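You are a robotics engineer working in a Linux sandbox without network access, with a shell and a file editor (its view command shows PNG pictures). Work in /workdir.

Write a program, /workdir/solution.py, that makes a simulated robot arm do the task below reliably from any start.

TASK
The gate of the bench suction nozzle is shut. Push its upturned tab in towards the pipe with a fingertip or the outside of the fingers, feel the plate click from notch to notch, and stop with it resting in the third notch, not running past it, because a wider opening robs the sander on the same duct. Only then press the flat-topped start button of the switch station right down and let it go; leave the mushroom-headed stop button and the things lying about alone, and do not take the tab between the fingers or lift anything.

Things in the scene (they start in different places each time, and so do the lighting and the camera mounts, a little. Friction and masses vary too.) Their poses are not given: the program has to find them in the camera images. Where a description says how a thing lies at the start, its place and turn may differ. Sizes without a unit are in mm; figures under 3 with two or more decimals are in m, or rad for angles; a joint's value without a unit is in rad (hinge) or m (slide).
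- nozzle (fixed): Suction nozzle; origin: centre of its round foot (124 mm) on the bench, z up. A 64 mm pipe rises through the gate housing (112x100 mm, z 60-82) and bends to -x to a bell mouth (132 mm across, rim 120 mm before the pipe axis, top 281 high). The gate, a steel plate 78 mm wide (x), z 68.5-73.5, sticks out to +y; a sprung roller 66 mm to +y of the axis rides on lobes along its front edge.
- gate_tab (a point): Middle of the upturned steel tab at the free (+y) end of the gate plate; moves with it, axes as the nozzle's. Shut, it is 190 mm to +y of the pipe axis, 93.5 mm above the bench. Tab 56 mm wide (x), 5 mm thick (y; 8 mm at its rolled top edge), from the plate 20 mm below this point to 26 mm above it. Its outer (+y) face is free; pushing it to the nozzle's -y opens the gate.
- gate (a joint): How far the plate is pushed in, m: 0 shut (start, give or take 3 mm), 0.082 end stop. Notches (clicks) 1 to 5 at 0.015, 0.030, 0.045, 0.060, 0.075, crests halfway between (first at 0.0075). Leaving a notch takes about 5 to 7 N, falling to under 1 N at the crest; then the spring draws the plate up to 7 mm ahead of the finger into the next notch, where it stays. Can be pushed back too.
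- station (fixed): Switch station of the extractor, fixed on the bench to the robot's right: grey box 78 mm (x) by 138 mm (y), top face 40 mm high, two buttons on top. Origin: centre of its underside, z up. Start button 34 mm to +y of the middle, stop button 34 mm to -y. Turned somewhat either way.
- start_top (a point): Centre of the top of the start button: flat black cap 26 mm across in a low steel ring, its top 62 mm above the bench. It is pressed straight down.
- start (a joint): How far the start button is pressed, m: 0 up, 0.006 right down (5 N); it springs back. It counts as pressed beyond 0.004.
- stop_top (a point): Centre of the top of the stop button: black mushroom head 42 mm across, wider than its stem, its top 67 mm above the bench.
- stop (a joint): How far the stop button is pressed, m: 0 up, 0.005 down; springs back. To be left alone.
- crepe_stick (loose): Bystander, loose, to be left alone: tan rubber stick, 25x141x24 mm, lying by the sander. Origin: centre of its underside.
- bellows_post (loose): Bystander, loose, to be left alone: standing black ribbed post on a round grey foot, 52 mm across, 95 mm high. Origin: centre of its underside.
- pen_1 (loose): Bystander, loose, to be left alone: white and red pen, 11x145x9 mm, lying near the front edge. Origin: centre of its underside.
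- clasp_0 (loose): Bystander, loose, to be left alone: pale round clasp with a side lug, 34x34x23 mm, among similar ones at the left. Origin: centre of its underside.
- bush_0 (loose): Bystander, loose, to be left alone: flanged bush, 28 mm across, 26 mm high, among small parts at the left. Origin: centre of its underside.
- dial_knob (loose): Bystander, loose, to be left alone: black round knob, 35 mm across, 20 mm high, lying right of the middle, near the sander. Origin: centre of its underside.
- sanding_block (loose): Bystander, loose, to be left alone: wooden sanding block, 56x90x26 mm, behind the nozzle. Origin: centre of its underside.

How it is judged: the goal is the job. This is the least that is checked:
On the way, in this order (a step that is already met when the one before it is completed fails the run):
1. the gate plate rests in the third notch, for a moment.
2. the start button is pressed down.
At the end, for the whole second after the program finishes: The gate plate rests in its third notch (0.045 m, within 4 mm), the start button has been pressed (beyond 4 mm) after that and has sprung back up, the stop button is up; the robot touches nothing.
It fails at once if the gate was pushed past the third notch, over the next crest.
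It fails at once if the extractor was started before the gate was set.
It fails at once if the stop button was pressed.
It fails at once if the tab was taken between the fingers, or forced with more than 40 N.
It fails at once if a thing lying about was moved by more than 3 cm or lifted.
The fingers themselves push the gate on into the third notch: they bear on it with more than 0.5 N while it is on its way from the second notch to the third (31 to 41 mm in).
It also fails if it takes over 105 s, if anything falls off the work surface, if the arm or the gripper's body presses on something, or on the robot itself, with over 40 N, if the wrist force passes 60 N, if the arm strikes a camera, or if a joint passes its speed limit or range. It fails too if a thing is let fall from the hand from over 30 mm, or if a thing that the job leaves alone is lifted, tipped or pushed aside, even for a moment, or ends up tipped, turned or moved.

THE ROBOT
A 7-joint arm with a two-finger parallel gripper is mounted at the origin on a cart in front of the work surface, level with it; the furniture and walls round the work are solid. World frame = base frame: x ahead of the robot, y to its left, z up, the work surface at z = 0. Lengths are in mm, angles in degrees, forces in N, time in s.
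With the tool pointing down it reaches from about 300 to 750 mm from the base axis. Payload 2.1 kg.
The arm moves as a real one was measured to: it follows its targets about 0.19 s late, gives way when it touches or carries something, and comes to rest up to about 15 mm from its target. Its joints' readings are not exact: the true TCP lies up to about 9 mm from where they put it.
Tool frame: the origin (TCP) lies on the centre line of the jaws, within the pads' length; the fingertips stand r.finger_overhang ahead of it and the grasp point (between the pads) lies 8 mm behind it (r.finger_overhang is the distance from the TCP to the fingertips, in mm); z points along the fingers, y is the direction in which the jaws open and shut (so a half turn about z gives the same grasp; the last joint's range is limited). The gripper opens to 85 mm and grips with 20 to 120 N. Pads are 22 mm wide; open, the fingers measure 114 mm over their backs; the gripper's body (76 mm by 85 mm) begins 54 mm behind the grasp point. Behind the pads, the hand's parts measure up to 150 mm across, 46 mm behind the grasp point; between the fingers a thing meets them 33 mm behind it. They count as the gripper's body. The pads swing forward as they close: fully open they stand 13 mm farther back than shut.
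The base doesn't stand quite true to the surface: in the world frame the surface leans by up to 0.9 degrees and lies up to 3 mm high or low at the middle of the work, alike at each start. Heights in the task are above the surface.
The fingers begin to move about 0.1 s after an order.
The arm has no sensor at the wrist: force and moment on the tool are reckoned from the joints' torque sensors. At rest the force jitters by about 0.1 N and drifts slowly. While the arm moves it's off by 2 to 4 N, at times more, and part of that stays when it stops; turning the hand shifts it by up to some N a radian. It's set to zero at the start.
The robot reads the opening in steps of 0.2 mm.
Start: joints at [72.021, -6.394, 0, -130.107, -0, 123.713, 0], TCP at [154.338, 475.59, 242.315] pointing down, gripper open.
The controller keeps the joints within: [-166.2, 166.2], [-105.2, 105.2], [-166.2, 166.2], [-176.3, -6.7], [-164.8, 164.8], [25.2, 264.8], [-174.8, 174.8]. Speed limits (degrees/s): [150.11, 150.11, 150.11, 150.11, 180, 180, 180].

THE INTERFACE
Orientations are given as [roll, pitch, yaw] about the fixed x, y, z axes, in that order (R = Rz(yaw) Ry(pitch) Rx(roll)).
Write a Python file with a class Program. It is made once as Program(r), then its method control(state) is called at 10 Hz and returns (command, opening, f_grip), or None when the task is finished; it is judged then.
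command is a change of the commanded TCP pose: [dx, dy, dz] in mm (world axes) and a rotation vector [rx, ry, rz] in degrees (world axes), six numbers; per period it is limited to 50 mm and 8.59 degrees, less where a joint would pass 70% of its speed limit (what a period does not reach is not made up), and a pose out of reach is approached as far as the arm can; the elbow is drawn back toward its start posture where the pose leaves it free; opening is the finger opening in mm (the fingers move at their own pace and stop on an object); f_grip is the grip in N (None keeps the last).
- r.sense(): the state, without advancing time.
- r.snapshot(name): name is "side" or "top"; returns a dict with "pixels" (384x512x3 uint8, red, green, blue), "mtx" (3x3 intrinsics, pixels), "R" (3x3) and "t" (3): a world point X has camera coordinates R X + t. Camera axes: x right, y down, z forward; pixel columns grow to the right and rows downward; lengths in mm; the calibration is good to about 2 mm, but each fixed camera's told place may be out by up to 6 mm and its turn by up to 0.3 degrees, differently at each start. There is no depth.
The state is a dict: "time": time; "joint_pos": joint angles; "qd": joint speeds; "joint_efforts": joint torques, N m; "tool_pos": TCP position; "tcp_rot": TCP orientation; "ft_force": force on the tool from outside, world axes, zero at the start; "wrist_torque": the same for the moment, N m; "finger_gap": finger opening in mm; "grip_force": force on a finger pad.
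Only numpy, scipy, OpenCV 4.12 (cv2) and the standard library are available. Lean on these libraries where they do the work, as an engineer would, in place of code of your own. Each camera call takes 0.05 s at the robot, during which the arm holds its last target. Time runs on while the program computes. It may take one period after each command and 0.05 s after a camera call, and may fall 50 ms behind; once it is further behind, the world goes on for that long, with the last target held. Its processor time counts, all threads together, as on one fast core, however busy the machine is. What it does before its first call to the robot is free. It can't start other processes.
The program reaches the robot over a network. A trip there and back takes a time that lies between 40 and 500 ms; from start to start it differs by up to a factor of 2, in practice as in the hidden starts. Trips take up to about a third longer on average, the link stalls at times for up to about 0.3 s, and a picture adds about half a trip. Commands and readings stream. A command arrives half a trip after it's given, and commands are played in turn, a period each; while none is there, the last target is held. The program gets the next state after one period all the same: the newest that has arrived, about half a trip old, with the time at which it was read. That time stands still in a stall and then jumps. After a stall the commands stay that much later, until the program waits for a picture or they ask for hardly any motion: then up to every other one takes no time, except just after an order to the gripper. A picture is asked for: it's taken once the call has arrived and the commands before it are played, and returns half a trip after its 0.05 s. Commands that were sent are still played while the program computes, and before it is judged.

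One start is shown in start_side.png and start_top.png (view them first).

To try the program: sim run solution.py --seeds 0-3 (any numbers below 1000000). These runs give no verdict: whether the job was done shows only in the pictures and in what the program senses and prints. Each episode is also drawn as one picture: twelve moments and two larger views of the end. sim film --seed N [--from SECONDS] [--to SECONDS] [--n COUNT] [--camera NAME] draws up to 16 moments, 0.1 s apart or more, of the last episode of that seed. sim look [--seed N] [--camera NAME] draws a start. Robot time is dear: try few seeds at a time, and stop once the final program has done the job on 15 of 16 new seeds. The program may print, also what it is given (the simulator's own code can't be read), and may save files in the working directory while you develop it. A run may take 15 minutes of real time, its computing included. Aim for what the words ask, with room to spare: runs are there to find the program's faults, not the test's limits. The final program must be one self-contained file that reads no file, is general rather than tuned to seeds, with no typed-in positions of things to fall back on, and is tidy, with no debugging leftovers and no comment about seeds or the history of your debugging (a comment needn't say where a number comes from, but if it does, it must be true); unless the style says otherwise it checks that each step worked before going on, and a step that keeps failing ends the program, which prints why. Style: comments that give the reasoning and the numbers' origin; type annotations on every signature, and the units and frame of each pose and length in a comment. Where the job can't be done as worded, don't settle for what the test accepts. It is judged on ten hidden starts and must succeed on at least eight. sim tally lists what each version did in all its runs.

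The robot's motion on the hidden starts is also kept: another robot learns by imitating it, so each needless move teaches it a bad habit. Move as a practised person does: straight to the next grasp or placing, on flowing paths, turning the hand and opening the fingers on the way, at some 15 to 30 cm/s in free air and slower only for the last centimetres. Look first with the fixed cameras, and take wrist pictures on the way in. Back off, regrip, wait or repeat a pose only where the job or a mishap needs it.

View /workdir/start_side.png

View /workdir/start_top.png

```bash
cd /workdir; ls -la; sim --help; for c in run film look tally; do sim $c --help; done; python3 -c "import numpy, scipy, cv2; print(numpy.__version__, scipy.__version__, cv2.__version__)"; nproc
```

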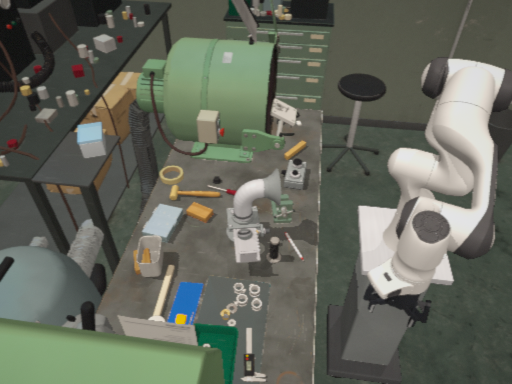

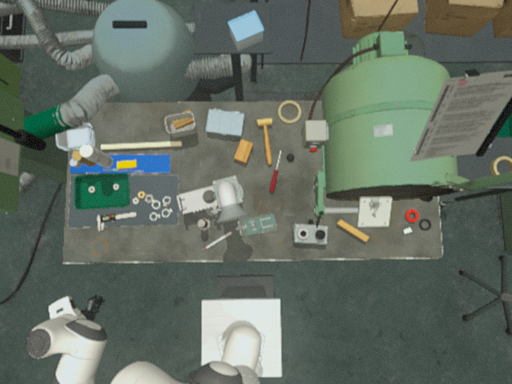

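```text
total 600
drwxr-xr-x  3 agent agent   4096 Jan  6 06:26 .
drwxr-xr-x 23 root  root    4096 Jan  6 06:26 ..
drwxr-xr-x  2 agent agent   4096 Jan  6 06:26 pics
-rw-r--r--  1 agent agent 264095 Jan  1  1970 start_side.png
-rw-r--r--  1 agent agent 335616 Jan  1  1970 start_top.png
usage: sim [-h] {run,look,film,tally} ...

positional arguments:
  {run,look,film,tally}

options:
  -h, --help            show this help message and exit
usage: sim run [-h] [--seeds SEEDS] [--film] program

positional arguments:
  program

options:
  -h, --help     show this help message and exit
  --seeds SEEDS
  --film
usage: sim film [-h] [--seed SEED] [--from START] [--to STOP] [--n N]
                [--camera CAMERA]

options:
  -h, --help       show this help message and exit
  --seed SEED
  --from START
  --to STOP
  --n N
  --camera CAMERA
usage: sim look [-h] [--seed SEED] [--camera CAMERA]

options:
  -h, --help       show this help message and exit
  --seed SEED
  --camera CAMERA
usage: sim tally [-h] [program]

positional arguments:
  program

options:
  -h, --help  show this help message and exit
2.3.5 1.16.1 4.12.0
4
```

```bash
cd /workdir; python3 -c "
import cv2,numpy as np
a=cv2.imread('start_top.png')[160:270,160:350];b=cv2.imread('start_side.png')[150:280,200:330]
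cv2.imwrite('z1.png',cv2.resize(a,None,fx=7,fy=7,interpolation=cv2.INTER_CUBIC));cv2.imwrite('z2.png',cv2.resize(b,None,fx=8,fy=8,interpolation=cv2.INTER_CUBIC))"
sim look --seed 1; sim look --seed 2 --camera top; ls pics; python3 -c "import matplotlib; print('mpl')"; python3 -c "import torch"
```

View /workdir/z1.png

View /workdir/z2.png

```text
picture: /workdir/pics/look_1.png
picture: /workdir/pics/look_2.png
look_1.png
look_2.png
Traceback (most recent call last):
  File "<string>", line 1, in <module>
    import matplotlib; print('mpl')
    ^^^^^^^^^^^^^^^^^
ModuleNotFoundError: No module named 'matplotlib'
Traceback (most recent call last):
  File "<string>", line 1, in <module>
    import torch
ModuleNotFoundError: No module named 'torch'
```

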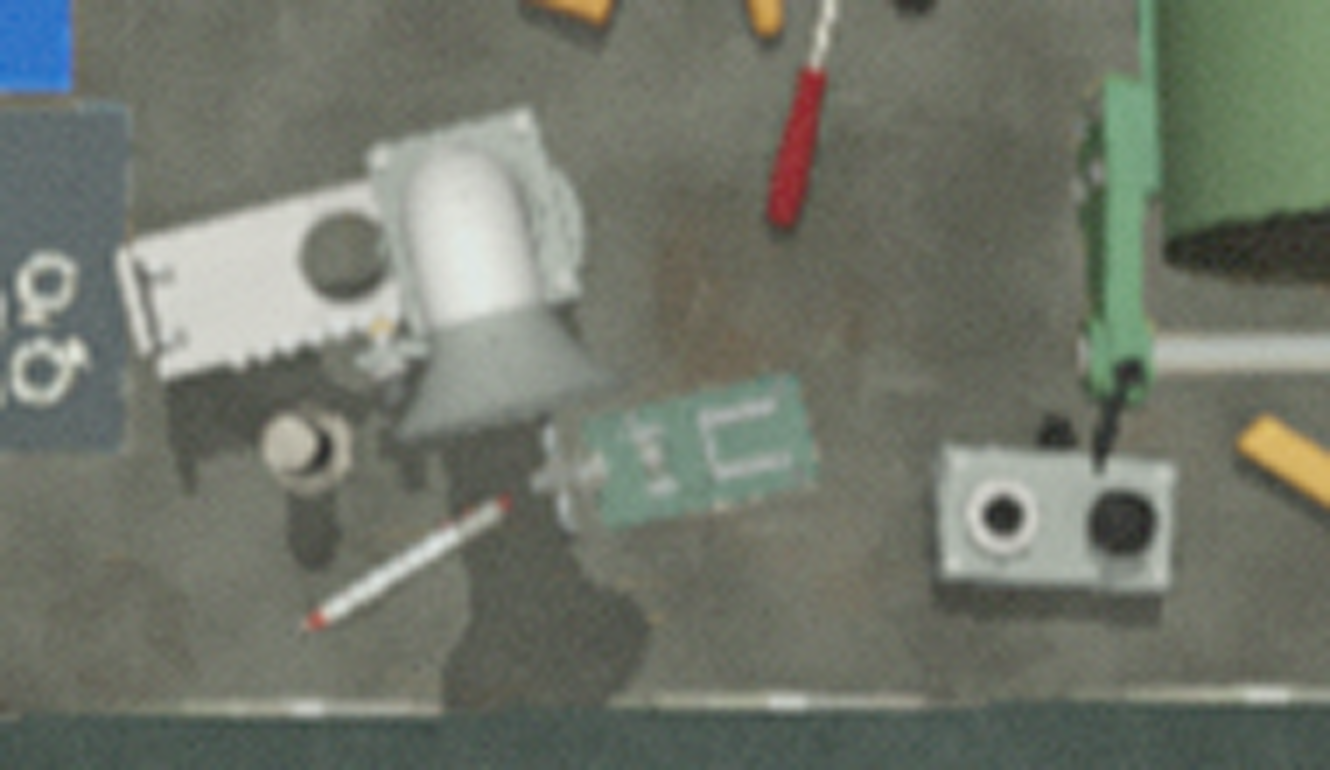

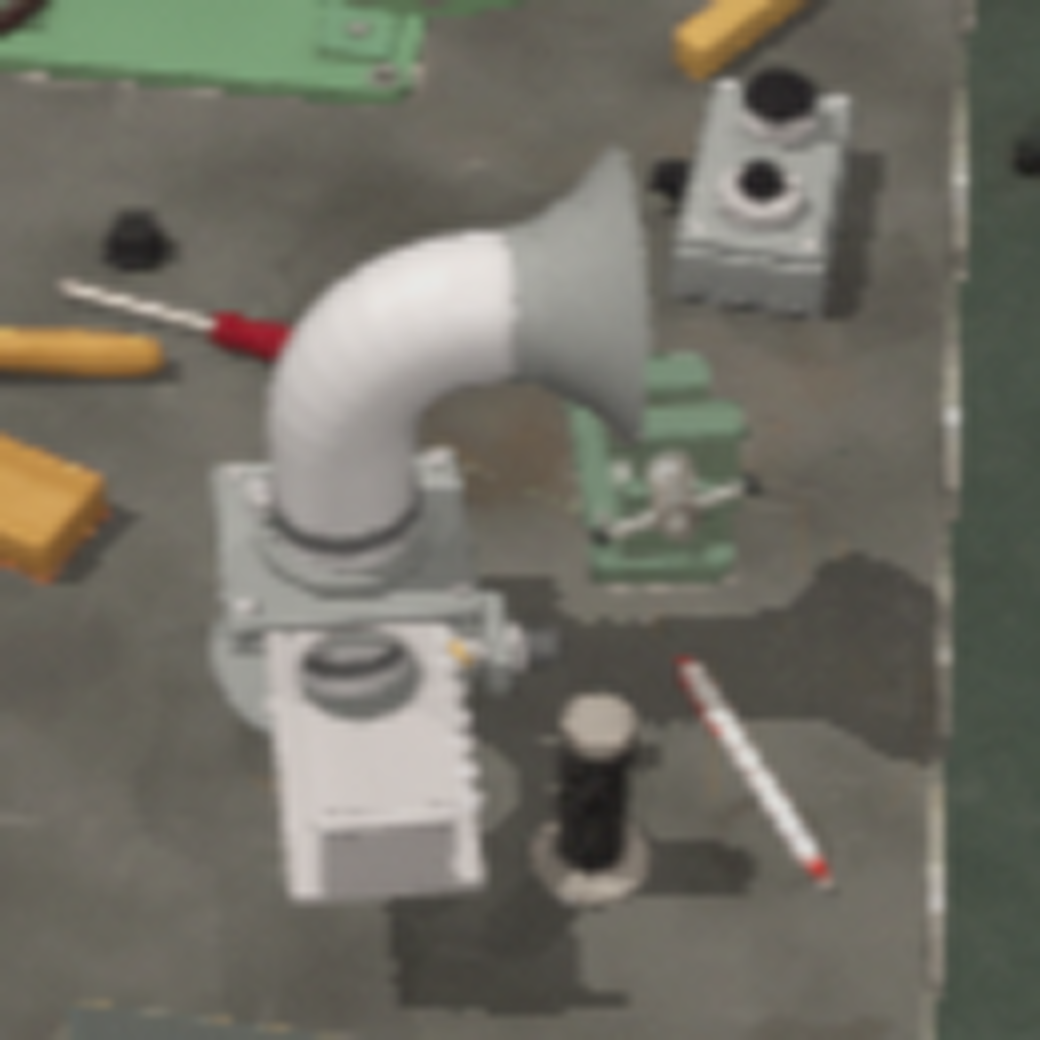

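```bash
cd /workdir; mkdir -p data; cat > grab.py <<'E'
import numpy as np, pickle, time, os
class Program:
    def __init__(s,r):
        s.r=r
    def control(s,st):
        r=s.r
        d={n:r.snapshot(n) for n in('top','side')}
        d['state']=st
        k=len(os.listdir('/workdir/data'))
        pickle.dump(d,open('/workdir/data/g_%d.pkl'%int(time.time()*1000),'wb'))
        print(st, r.finger_overhang, r.sense()['time'],[a for a in dir(r) if a[0]!='_'])
        for n in('top','side'): print(n,d[n]['mtx'].tolist(), -d[n]['R'].T@d[n]['t'])
        return None
E
time sim run grab.py --seeds 0-0; ls data pics
```

View /workdir/pics/look_1.png

```text
seed 0: ran (1.88 s)
  peaks (forces smoothed over 0.04 s; joint_speed as a share of its limit): {'wrist_N': 0.04, 'joint_speed': 0.0}
  printed:
    {'time': 0.0, 'joint_pos': array([ 7.20205438e+01, -6.28648490e+00,  4.78681333e-04, -1.30133693e+02,
           -2.63468854e-06,  1.23721981e+02,  4.89150945e-04]), 'qd': array([-0.20839729, -0.07078331, -0.15831571,  0.00415239,  0.10386363,
            0.30726544, -0.02727739]), 'joint_efforts': array([ -0.19704438, -26.83285286,  -0.26969382,  23.18079068,
             0.66212558,   2.471422  ,   0.07971295]), 'tool_pos': array([154.23711497, 475.28595138, 241.17990235]), 'tcp_rot': array([1.79999944e+02, 1.25226672e-01, 7.20205318e+01]), 'ft_force': array([0., 0., 0.]), 'wrist_torque': array([-0.00224233, -0.00145042, -0.00337282]), 'grip_force': 0.0, 'finger_gap': 85.491} 11.0 0.5 ['PlanningError', 'finger_overhang', 'sense', 'snapshot']
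    top [[363.8325151872012, 0.0, 256.51437669063813], [0.0, 363.8325151872012, 193.23342990960487], [0.0, 0.0, 1.0]] [ 426.21048385  -33.63860403 1491.70663323]
    side [[412.74191139636054, 0.0, 248.08985615634487], [0.0, 412.74191139636054, 194.51959769531072], [0.0, 0.0, 1.0]] [ 391.84202387 1039.8905887  1158.80919427]
1 run
data:
g_1799216823822.pkl

pics:
look_1.png
look_2.png

real	0m4.487s
user	0m0.021s
sys	0m0.004s
```

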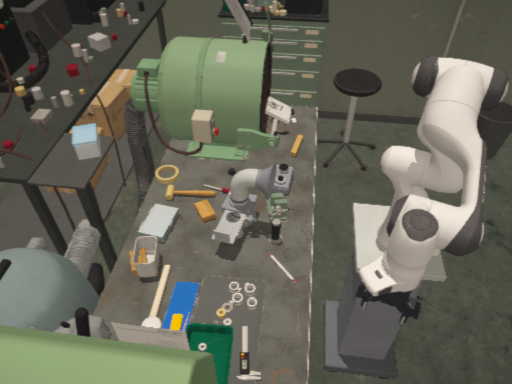

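```bash
cd /workdir; sed -i '/print/d' grab.py; sim run grab.py --seeds 1-13 | grep ran; cd data; i=0; for f in $(ls g_*|sort); do mv $f s$i.pkl; i=$((i+1)); done; cd ..
cat > mont.py <<'E'
import pickle,cv2,numpy as np,glob
T=[];S=[]
for i in range(14):
    d=pickle.load(open(f'data/s{i}.pkl','rb'))
    T.append(cv2.resize(d['top']['pixels'][160:270,160:350,::-1],None,fx=3,fy=3,interpolation=cv2.INTER_CUBIC))
    S.append(cv2.resize(d['side']['pixels'][145:280,195:330,::-1],None,fx=3,fy=3,interpolation=cv2.INTER_CUBIC))
    print(i,[( -d[n]['R'].T@d[n]['t']).round() for n in('top','side')],d['top']['mtx'][0,0])
T.append(T[0]*0);S.append(S[0]*0)
cv2.imwrite('z1.png',np.vstack([np.hstack(T[i:i+3]) for i in range(0,15,3)]))
cv2.imwrite('z2.png',np.vstack([np.hstack(S[i:i+5]) for i in range(0,15,5)]))
E
python3 mont.py
```

View /workdir/z1.png

View /workdir/z2.png

```text
seed 1: ran (2.14 s)
seed 2: ran (1.9 s)
seed 3: ran (1.77 s)
seed 4: ran (2.18 s)
seed 5: ran (2.13 s)
seed 6: ran (2.09 s)
seed 7: ran (1.99 s)
seed 8: ran (1.87 s)
seed 9: ran (1.92 s)
seed 10: ran (2.11 s)
seed 11: ran (1.92 s)
seed 12: ran (1.92 s)
seed 13: ran (1.85 s)
0 [array([ 426.,  -34., 1492.]), array([ 392., 1040., 1159.])] 363.8325151872012
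1 [array([ 412.,  -52., 1516.]), array([ 415., 1040., 1177.])] 363.8325151872012
2 [array([ 426.,  -44., 1487.]), array([ 410., 1045., 1182.])] 363.8325151872012
3 [array([ 428.,  -52., 1511.]), array([ 392., 1037., 1174.])] 363.8325151872012
4 [array([ 428.,  -46., 1484.]), array([ 399., 1046., 1183.])] 363.8325151872012
5 [array([ 403.,  -46., 1514.]), array([ 420., 1035., 1168.])] 363.8325151872012
6 [array([ 411.,  -65., 1515.]), array([ 395., 1035., 1183.])] 363.8325151872012
7 [array([ 427.,  -35., 1484.]), array([ 394., 1021., 1153.])] 363.8325151872012
8 [array([ 402.,  -39., 1506.]), array([ 420., 1048., 1176.])] 363.8325151872012
9 [array([ 415.,  -50., 1518.]), array([ 406., 1060., 1159.])] 363.8325151872012
10 [array([ 400.,  -51., 1511.]), array([ 411., 1020., 1166.])] 363.8325151872012
11 [array([ 403.,  -47., 1485.]), array([ 397., 1037., 1164.])] 363.8325151872012
12 [array([ 407.,  -54., 1517.]), array([ 415., 1028., 1178.])] 363.8325151872012
13 [array([ 426.,  -60., 1494.]), array([ 419., 1022., 1163.])] 363.8325151872012
```

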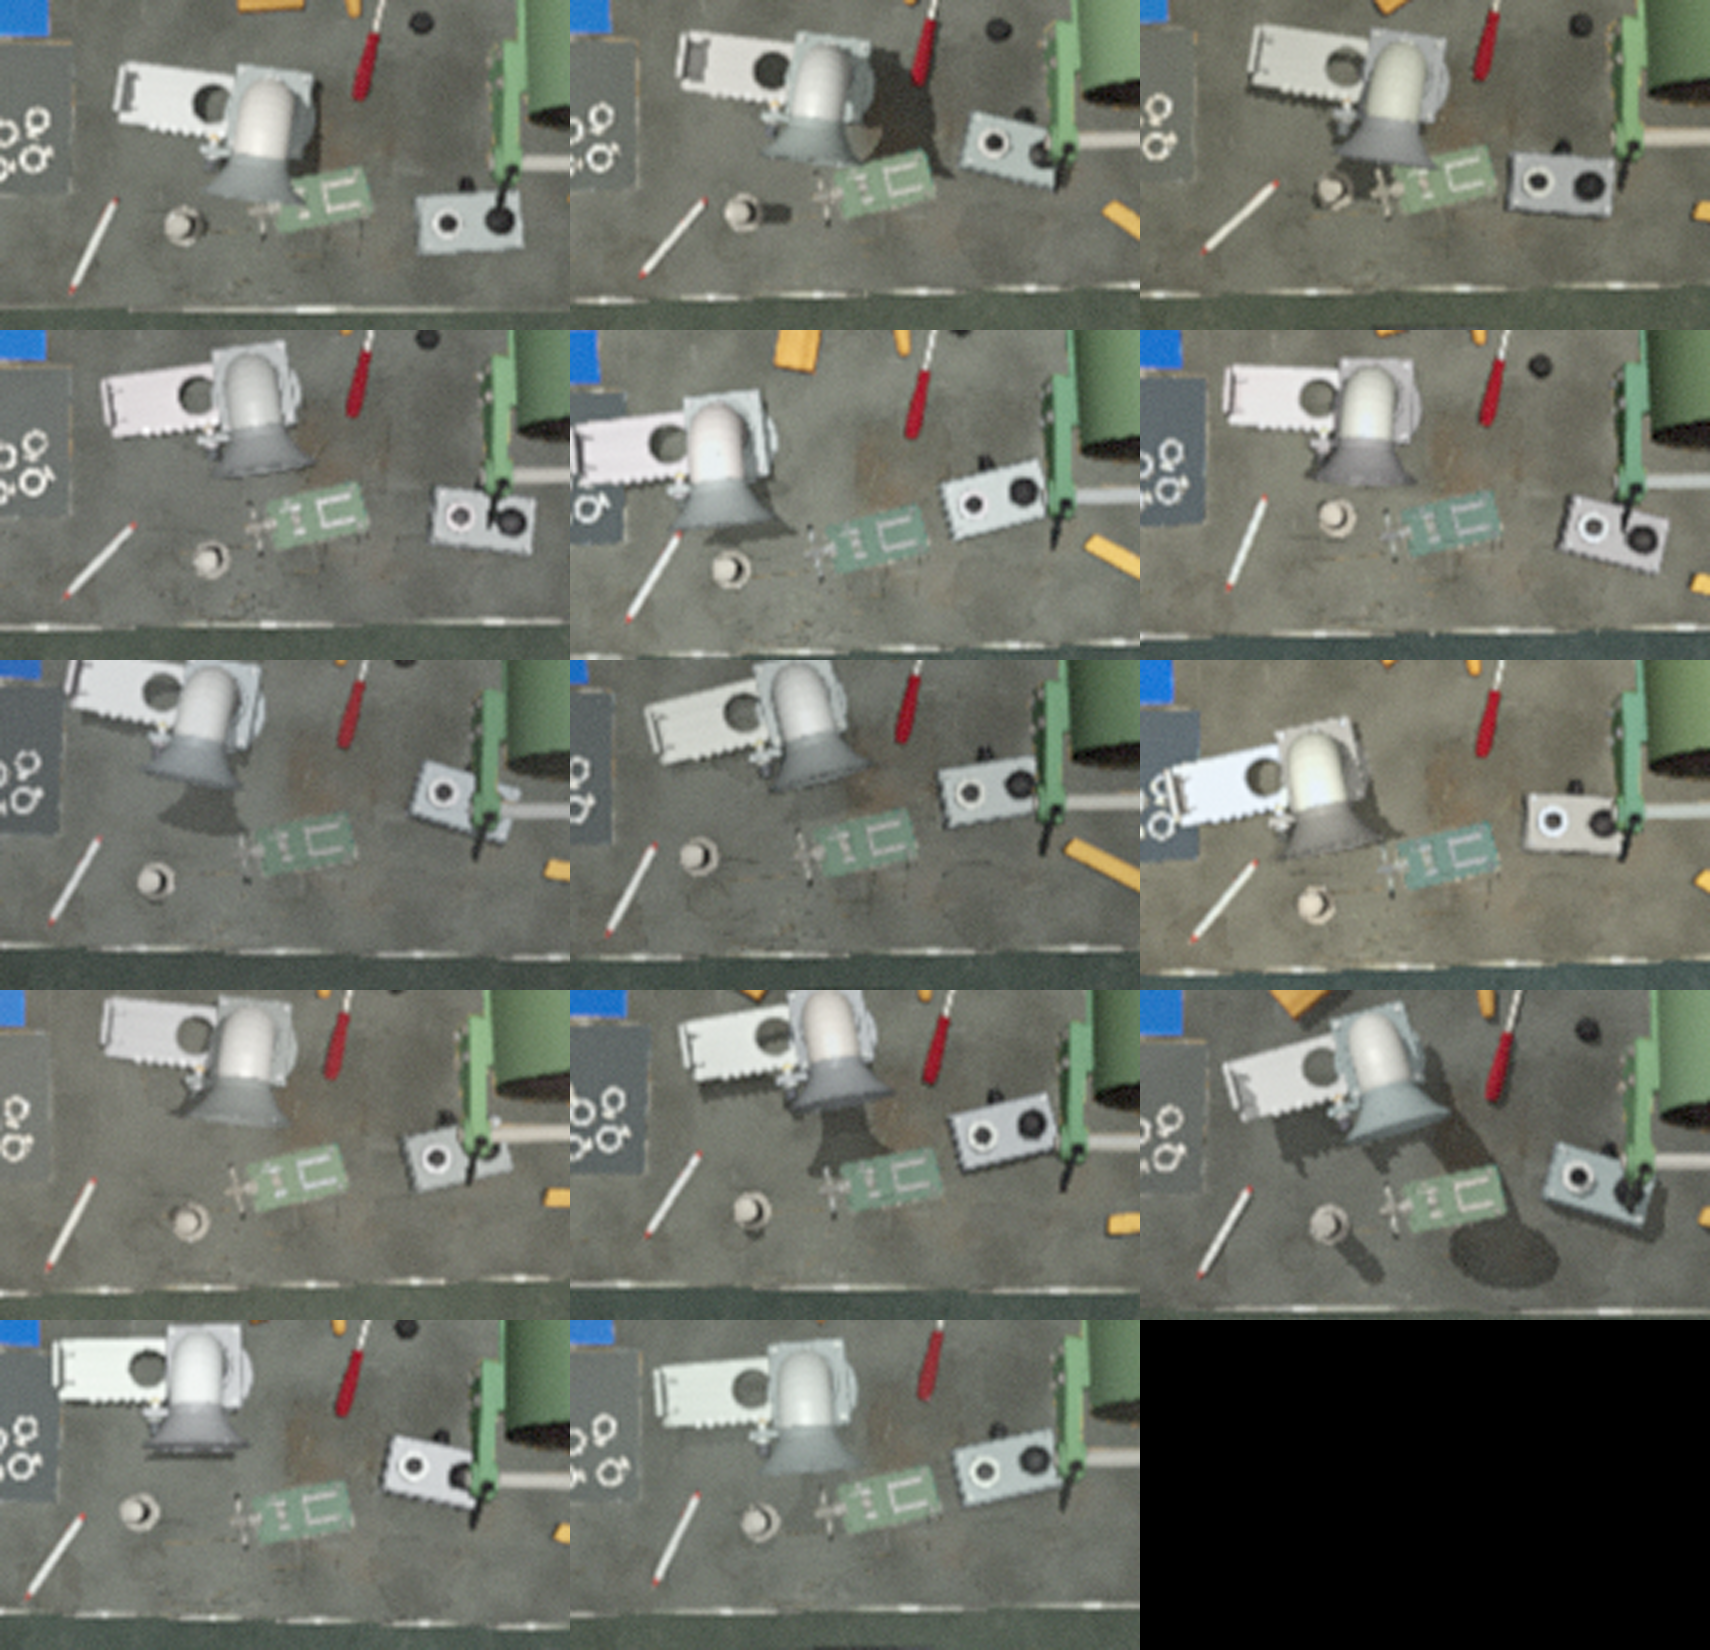

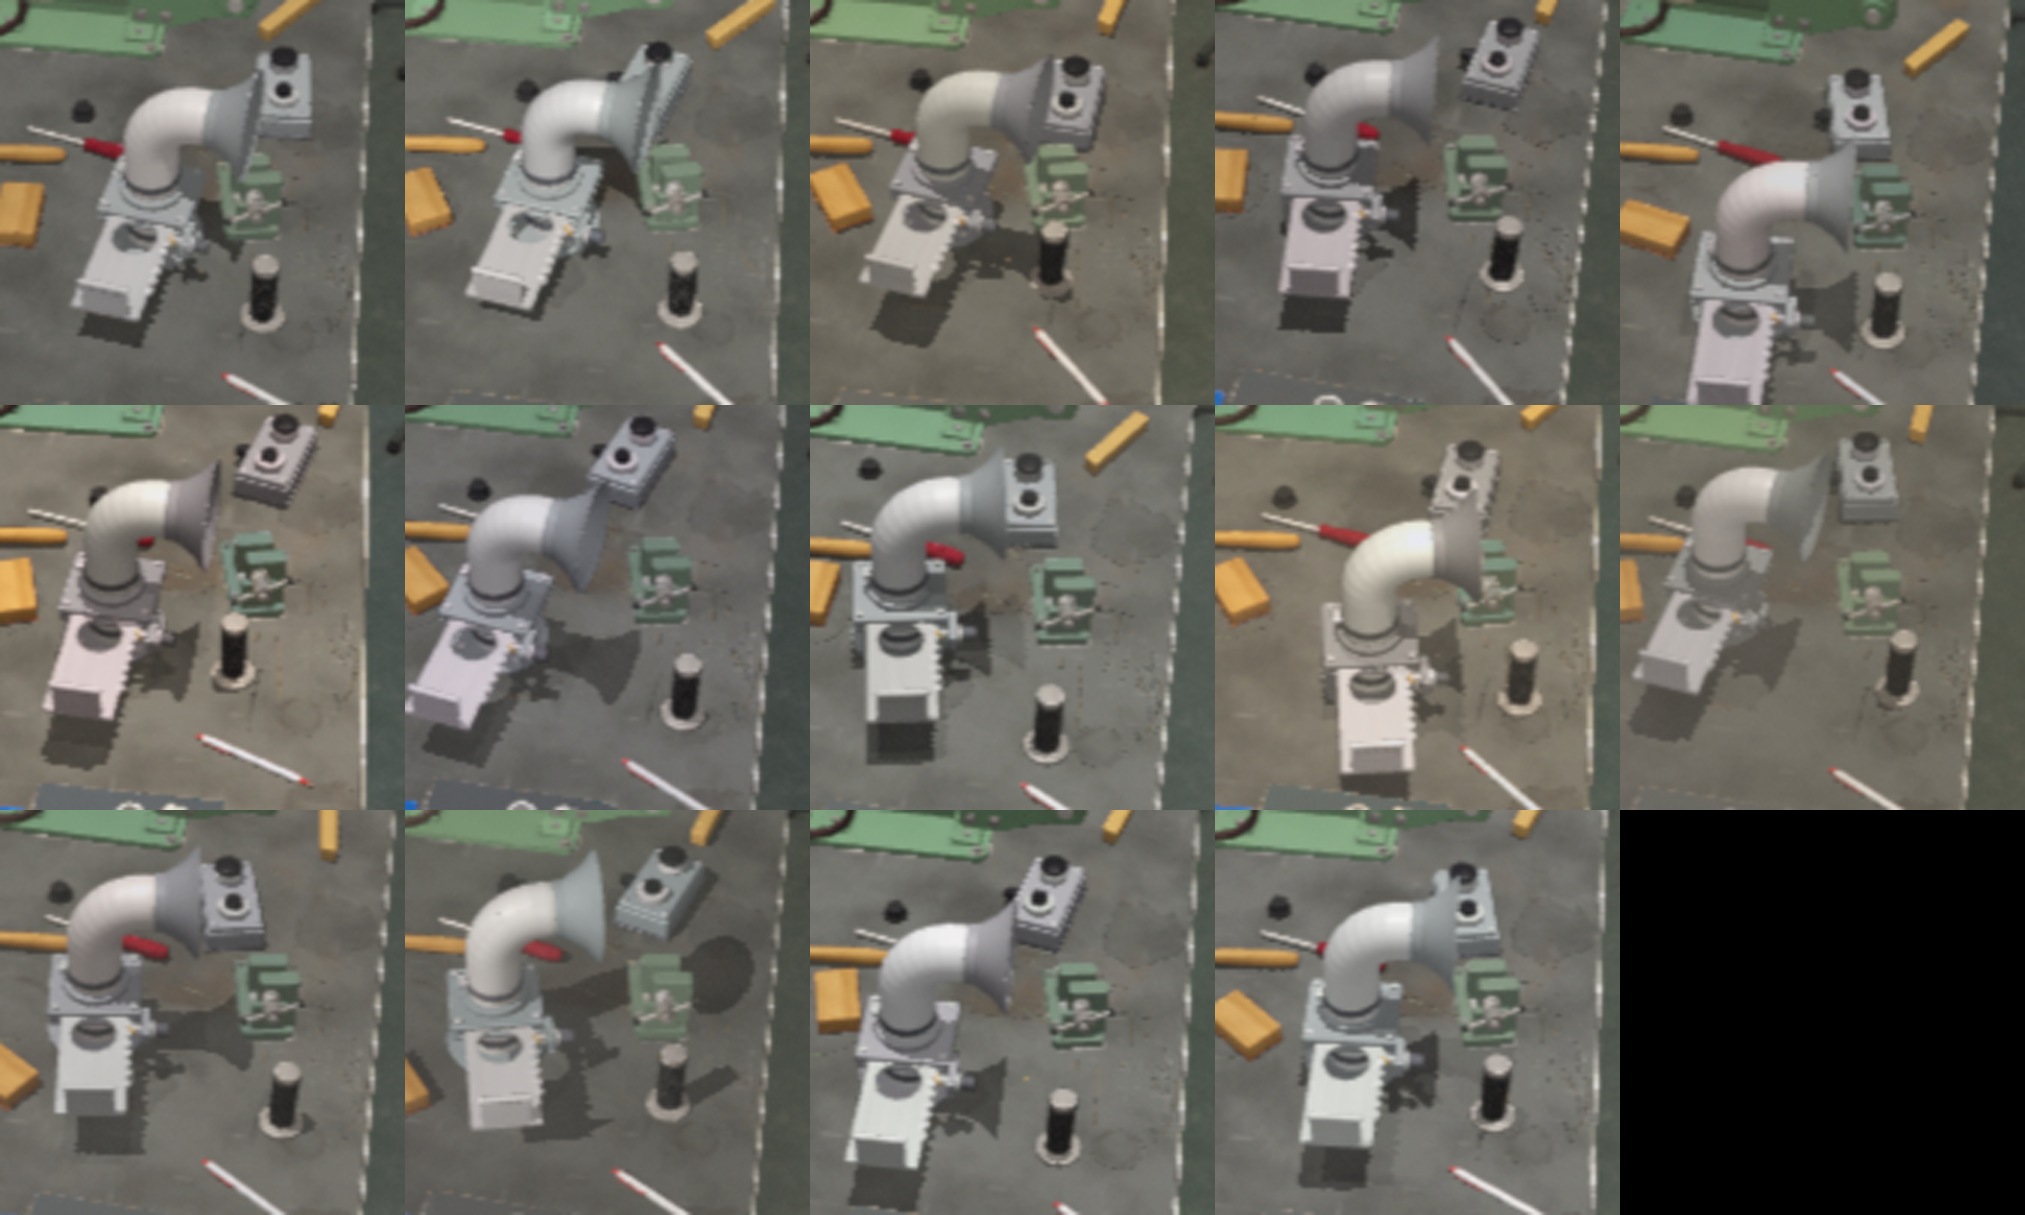

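```bash
cd /workdir; cat > u.py <<'E'
import pickle,cv2,numpy as np
def load(i): return pickle.load(open(f'data/s{i}.pkl','rb'))
def proj(c,X):
    p=(np.asarray(X,float)@c['R'].T+c['t'])@c['mtx'].T; return p[...,:2]/p[...,2:]
def back(c,uv,z):
    o=-c['R'].T@c['t']; d=c['R'].T@np.linalg.solve(c['mtx'],[*uv,1.]); return o+d*(z-o[2])/d[2]
def rect(c,z,x0,x1,y0,y1,s,grid=50):
    xs=np.arange(x1,x0,-s);ys=np.arange(y1,y0,-s)
    Y,X=np.meshgrid(ys,xs);uv=proj(c,np.stack([X,Y,X*0+z],-1)).astype(np.float32)
    im=cv2.remap(np.ascontiguousarray(c['pixels'][...,::-1]),uv[...,0],uv[...,1],cv2.INTER_CUBIC)
    if grid:
      for x in range(int(np.ceil(x0/grid)*grid),int(x1),grid):
        r=int((x1-x)/s); cv2.putText(im,str(x),(0,r),0,.4,(0,255,255))
        for y in range(int(np.ceil(y0/grid)*grid),int(y1),grid):
            cv2.circle(im,(int((y1-y)/s),r),1,(0,0,255),-1); cv2.putText(im,str(y),(int((y1-y)/s),12),0,.4,(0,255,255))
    return im
E
python3 -c "
from u import *
rows=[]
for i in (3,6):
  d=load(i)
  rows.append(np.hstack([rect(d[n],73,350,700,-450,350,.8) for n in ('top','side')]))
cv2.imwrite('z1.png',np.vstack(rows))
d=load(3)
cv2.imwrite('z2.png',np.hstack([cv2.resize(d['side']['pixels'][80:200,200:330,::-1],None,fx=7,fy=7,interpolation=cv2.INTER_CUBIC),cv2.resize(d['top']['pixels'][140:260,280:410,::-1],None,fx=7,fy=7,interpolation=cv2.INTER_CUBIC)]))
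cv2.imwrite('z3.png',np.hstack([cv2.resize(d['side']['pixels'][220:340,340:460,::-1],None,fx=7,fy=7,interpolation=cv2.INTER_CUBIC),cv2.resize(d['top']['pixels'][264:384,10:130,::-1],None,fx=7,fy=7,interpolation=cv2.INTER_CUBIC)]))
"
```

View /workdir/z1.png

View /workdir/z2.png

View /workdir/z3.png

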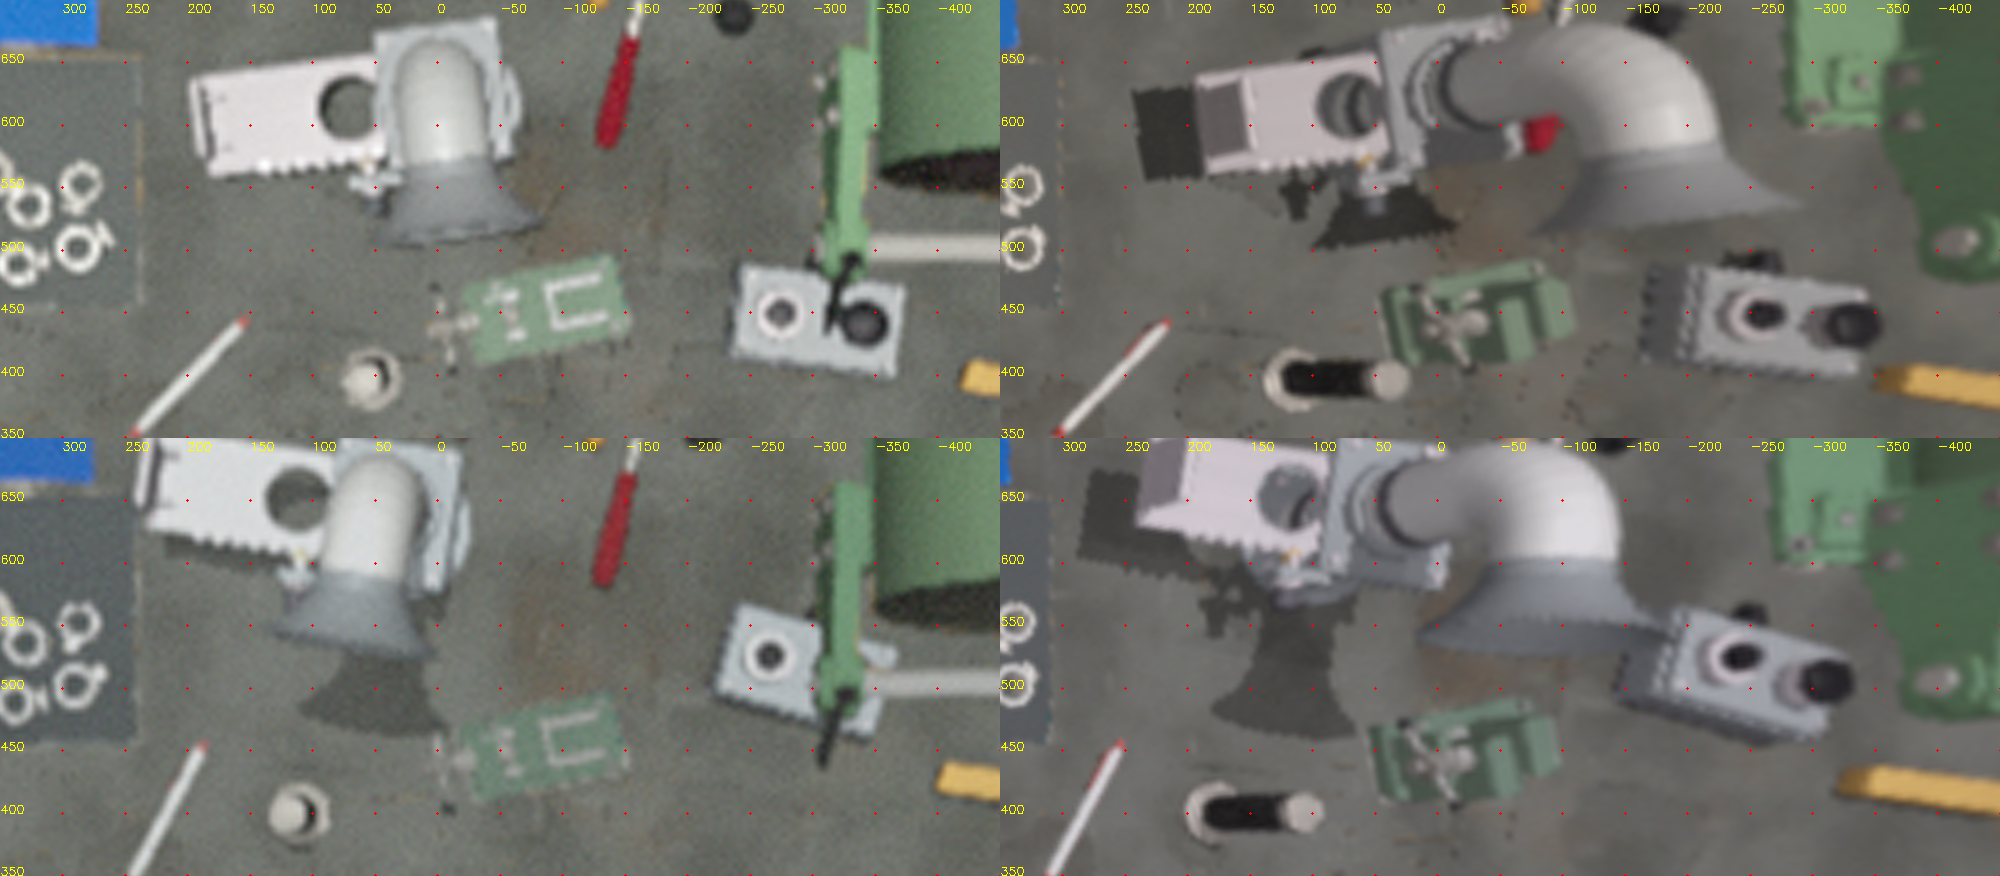

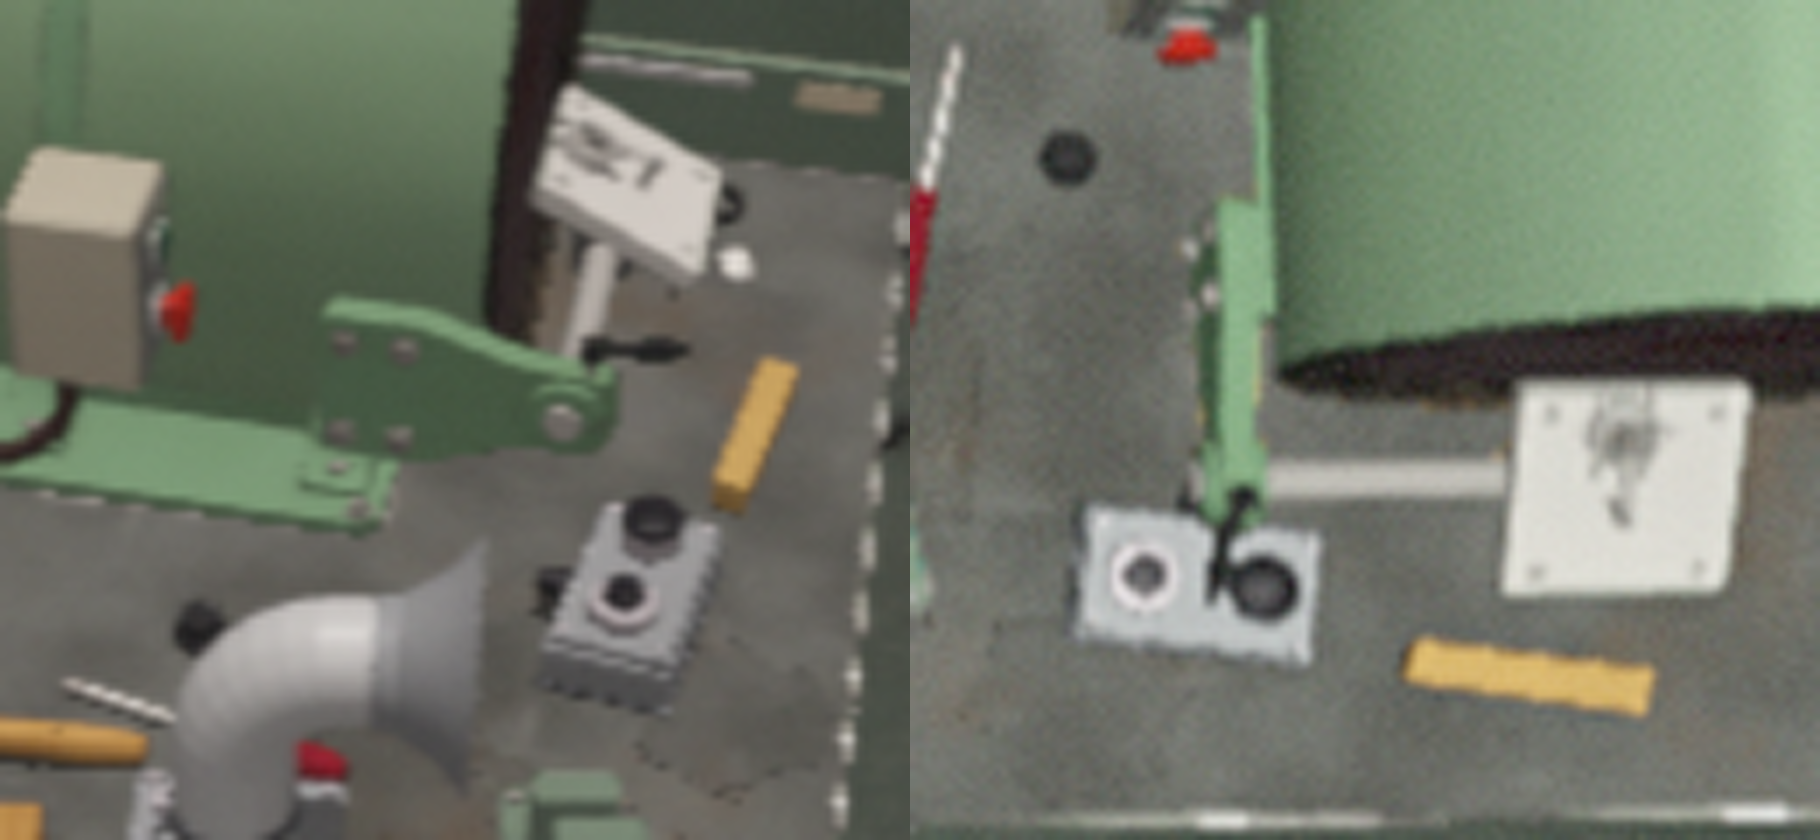

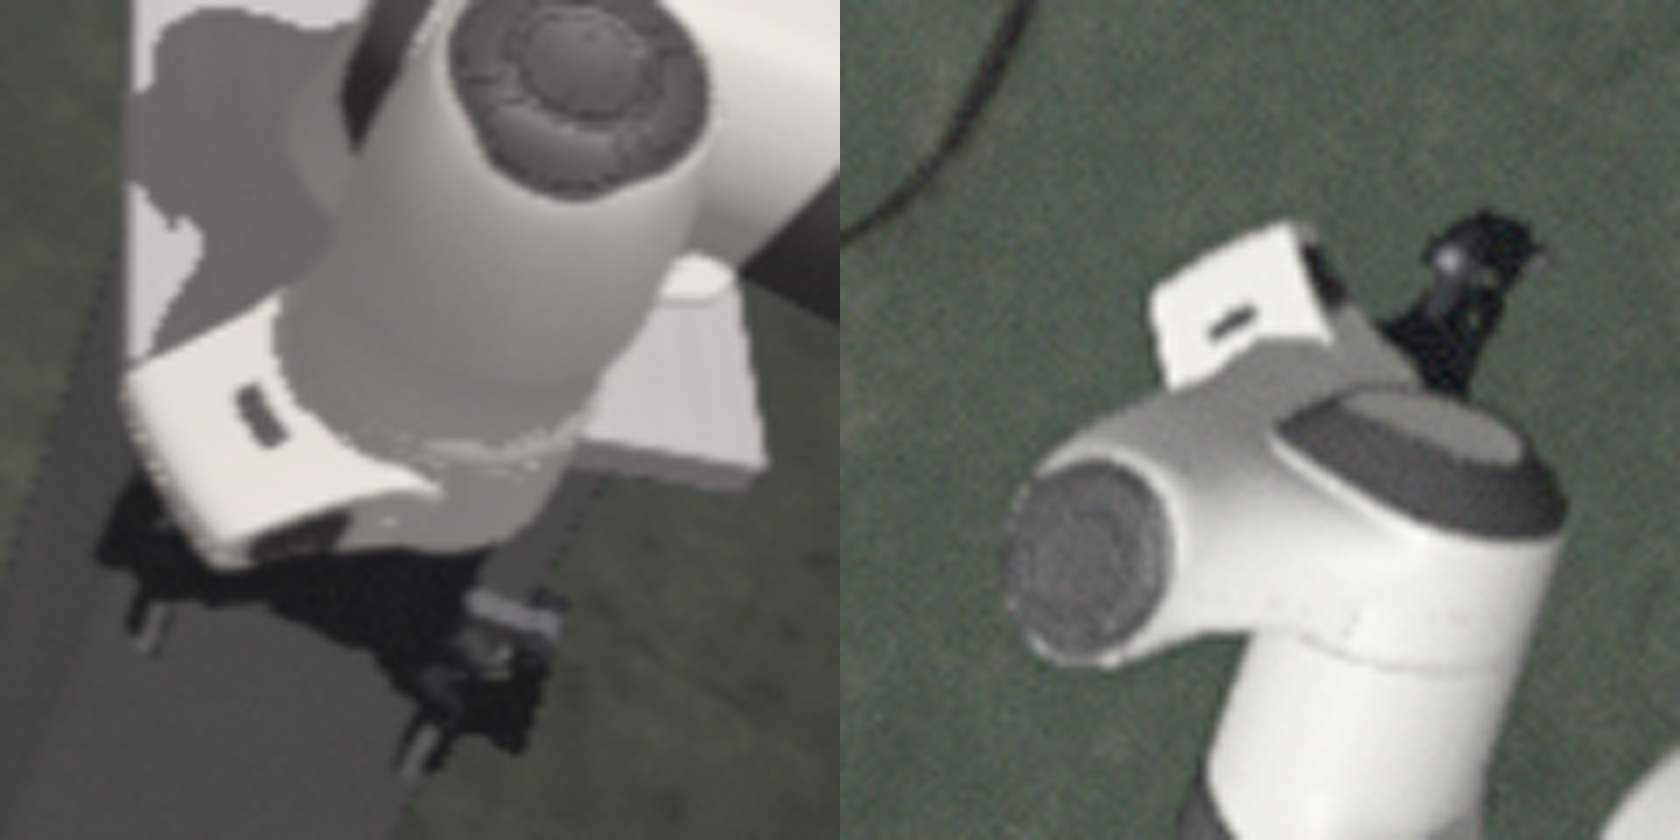

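```bash
cd /workdir; python3 -c "
from u import *
d=load(3)
P=lambda c:c['mtx']@np.c_[c['R'],c['t']]
for n,s,t in [('lever tip',(688,350),(1213,603)),('bolt',(562,422),(1193,482)),('hub',(598,345),(1243,497)),('bracket top',(335,305),(1222,205)),('bolt2',(403,348),(1208,293)),('estop',(182,312),(1187,48)),('start',(624,591),(1143,574)),('stop',(654,518),(1263,587)),('table',(706,262),(1505,594))]:
  a=np.array([200+s[0]/7-.5,80+s[1]/7-.5]);b=np.array([280+(t[0]-910)/7-.5,140+t[1]/7-.5])
  X=cv2.triangulatePoints(P(d['side']),P(d['top']),a,b).ravel();X=X[:3]/X[3];print(n,X.round(),(proj(d['side'],X)-a).round(1))
"
```

```text
lever tip [ 432. -283.  234.] [-0.1 -0. ]
bolt [ 497. -286.  171.] [0. 0.]
hub [ 484. -304.  214.] [-0.4 -0.1]
bracket top [ 633. -296.  223.] [-0.4 -0.1]
bolt2 [ 592. -291.  203.] [-0.2 -0. ]
estop [ 718. -282.  214.] [-0.2 -0.1]
start [ 450. -275.   63.] [-0.1 -0. ]
stop [ 441. -342.   67.] [-0.2 -0. ]
table [ 434. -444.  185.] [-0.3 -0. ]
```

```bash
cd /workdir; cat > p0.py <<'E'
from u import *
import time
def plane(c,z,X,Y):
    uv=proj(c,np.stack([X,Y,X*0+z],-1)).astype(np.float32)
    return cv2.remap(c['pixels'].min(2).astype(np.float32),uv[...,0],uv[...,1],cv2.INTER_LINEAR)
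def nozzle(c):
    s=3.;xs=np.arange(300,900,s);ys=np.arange(-300,500,s);X,Y=np.meshgrid(xs,ys,indexing='ij');im=plane(c,73.5,X,Y)
    g=np.arange(-105,106,s);A,B=np.meshgrid(g,g,indexing='ij');best=(-1,)
    for yaw in np.radians(np.arange(-40,41,2)):
        x=np.cos(yaw)*A+np.sin(yaw)*B;y=-np.sin(yaw)*A+np.cos(yaw)*B+125
        t=((abs(x)<39)&(y<197)&(np.hypot(x,y-73)>27)).astype(np.float32);m=((abs(x)<54)&(y>55)&(y<214)).astype(np.float32)
        r=np.nan_to_num(cv2.matchTemplate(im,t,cv2.TM_CCOEFF_NORMED,mask=m),posinf=0);i=np.unravel_index(r.argmax(),r.shape)
        if r[i]>best[0]:best=(r[i],xs[i[0]]+105+125*np.sin(yaw),ys[i[1]]+105-125*np.cos(yaw),yaw)
    return best
def button(c):
    s=1.;xs=np.arange(300,750,s);ys=np.arange(-500,0,s);X,Y=np.meshgrid(xs,ys,indexing='ij');im=plane(c,62,X,Y)
    g=np.arange(-30,31,s);rr=np.hypot(*np.meshgrid(g,g));t=np.where(rr<13,0,np.where(rr<22,1,.75)).astype(np.float32)
    r=cv2.matchTemplate(im,cv2.GaussianBlur(t,(0,0),2.5),cv2.TM_CCOEFF_NORMED);i=np.unravel_index(r.argmax(),r.shape);v=r[i];cv2.circle(r,i[::-1],20,0,-1)
    return v,r.max(),xs[i[0]]+30,ys[i[1]]+30
if __name__=='__main__':
  acc={}
  for i in range(14):
    d=load(i);t=time.time();n=nozzle(d['top']);b=button(d['top']);print(i,np.round(n,2),np.round(b,2),'side',np.round(button(d['side']),2),round(time.time()-t,2))
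    x,y=np.meshgrid(np.arange(80,-80,-.25),np.arange(230,-70,-.25),indexing='ij');c,s=np.cos(n[3]),np.sin(n[3])
    acc.setdefault('n',[]).append(plane(d['top'],73.5,n[1]+c*x-s*y,n[2]+s*x+c*y))
    x,y=np.meshgrid(np.arange(40,-40,-.125),np.arange(40,-40,-.125),indexing='ij')
    acc.setdefault('b',[]).append(plane(d['top'],62,b[2]+x,b[3]+y))
    bs=button(d['side'])
    if bs[0]>.7 and abs(bs[3]-b[3])<25: acc.setdefault('s',[]).append(plane(d['side'],62,bs[2]+x,bs[3]+y))
  n=cv2.cvtColor(np.mean(acc['n'],0).astype(np.uint8),8)
  for x in range(-70,80,10):
    for y in range(-60,230,10): cv2.circle(n,((230-y)*4,(80-x)*4),2 if x%50==0 and y%50==0 else 1,(0,0,255),-1)
  b=cv2.cvtColor(np.hstack([np.mean(acc[k],0) for k in 'bs']).astype(np.uint8),8)
  b[::40,::40]=(0,0,255);b[1::40,::40]=(0,0,255);b[::40,1::40]=(0,0,255)
  cv2.imwrite('z1.png',np.vstack([n,b[:,:1200]]))
E
python3 p0.py
```

View /workdir/z1.png

```text
0 [ 8.200e-01  5.706e+02 -6.780e+00 -1.400e-01] [   0.96    0.73  426.   -245.  ] side [   0.85    0.63  419.   -227.  ] 0.25
1 [ 7.400e-01  6.036e+02 -3.780e+00 -1.400e-01] [   0.93    0.61  509.   -228.  ] side [ 5.90e-01  5.70e-01  6.67e+02 -8.20e+01] 0.24
2 [ 8.6000e-01  5.8429e+02 -1.8100e+01 -1.7000e-01] [   0.94    0.68  444.   -195.  ] side [   0.81    0.68  445.   -200.  ] 0.25
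3 [ 8.700e-01  6.234e+02 -7.800e-01  1.400e-01] [   0.95    0.71  450.   -277.  ] side [   0.85    0.69  449.   -274.  ] 0.24
4 [7.8000e-01 5.8607e+02 1.1868e+02 1.0000e-01] [   0.94    0.65  488.   -206.  ] side [   0.82    0.59  495.   -197.  ] 0.25
5 [ 8.6000e-01  6.1528e+02  1.9300e+01 -7.0000e-02] [   0.91    0.69  443.   -269.  ] side [   0.82    0.73  446.   -262.  ] 0.25
6 [ 8.2000e-01  6.3829e+02  4.1900e+01 -1.7000e-01] [   0.92    0.68  526.   -268.  ] side [   0.82    0.72  526.   -255.  ] 0.25
7 [8.8000e-01 6.4524e+02 4.7100e+00 2.4000e-01] [   0.95    0.58  519.   -219.  ] side [   0.83    0.64  518.   -211.  ] 0.25
8 [7.9000e-01 5.7371e+02 8.6900e+01 1.7000e-01] [   0.93    0.57  494.   -223.  ] side [   0.83    0.6   492.   -229.  ] 0.24
9 [ 8.9000e-01  6.3793e+02 -1.9320e+01 -1.0000e-01] [   0.91    0.7   473.   -264.  ] side [   0.83    0.75  473.   -249.  ] 0.23
10 [8.6000e-01 6.6071e+02 8.9000e+00 1.7000e-01] [   0.92    0.6   519.   -200.  ] side [   0.86    0.81  515.   -178.  ] 0.23
11 [8.4000e-01 6.3445e+02 2.0840e+01 2.8000e-01] [   0.87    0.64  475.   -244.  ] side [   0.79    0.57  493.   -239.  ] 0.23
12 [8.5000e-01 6.4036e+02 6.4080e+01 3.0000e-02] [   0.93    0.71  519.   -224.  ] side [   0.86    0.75  522.   -222.  ] 0.23
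13 [8.6000e-01 6.0872e+02 2.5300e+01 7.0000e-02] [   0.93    0.55  492.   -206.  ] side [   0.85    0.67  483.   -204.  ] 0.23
```

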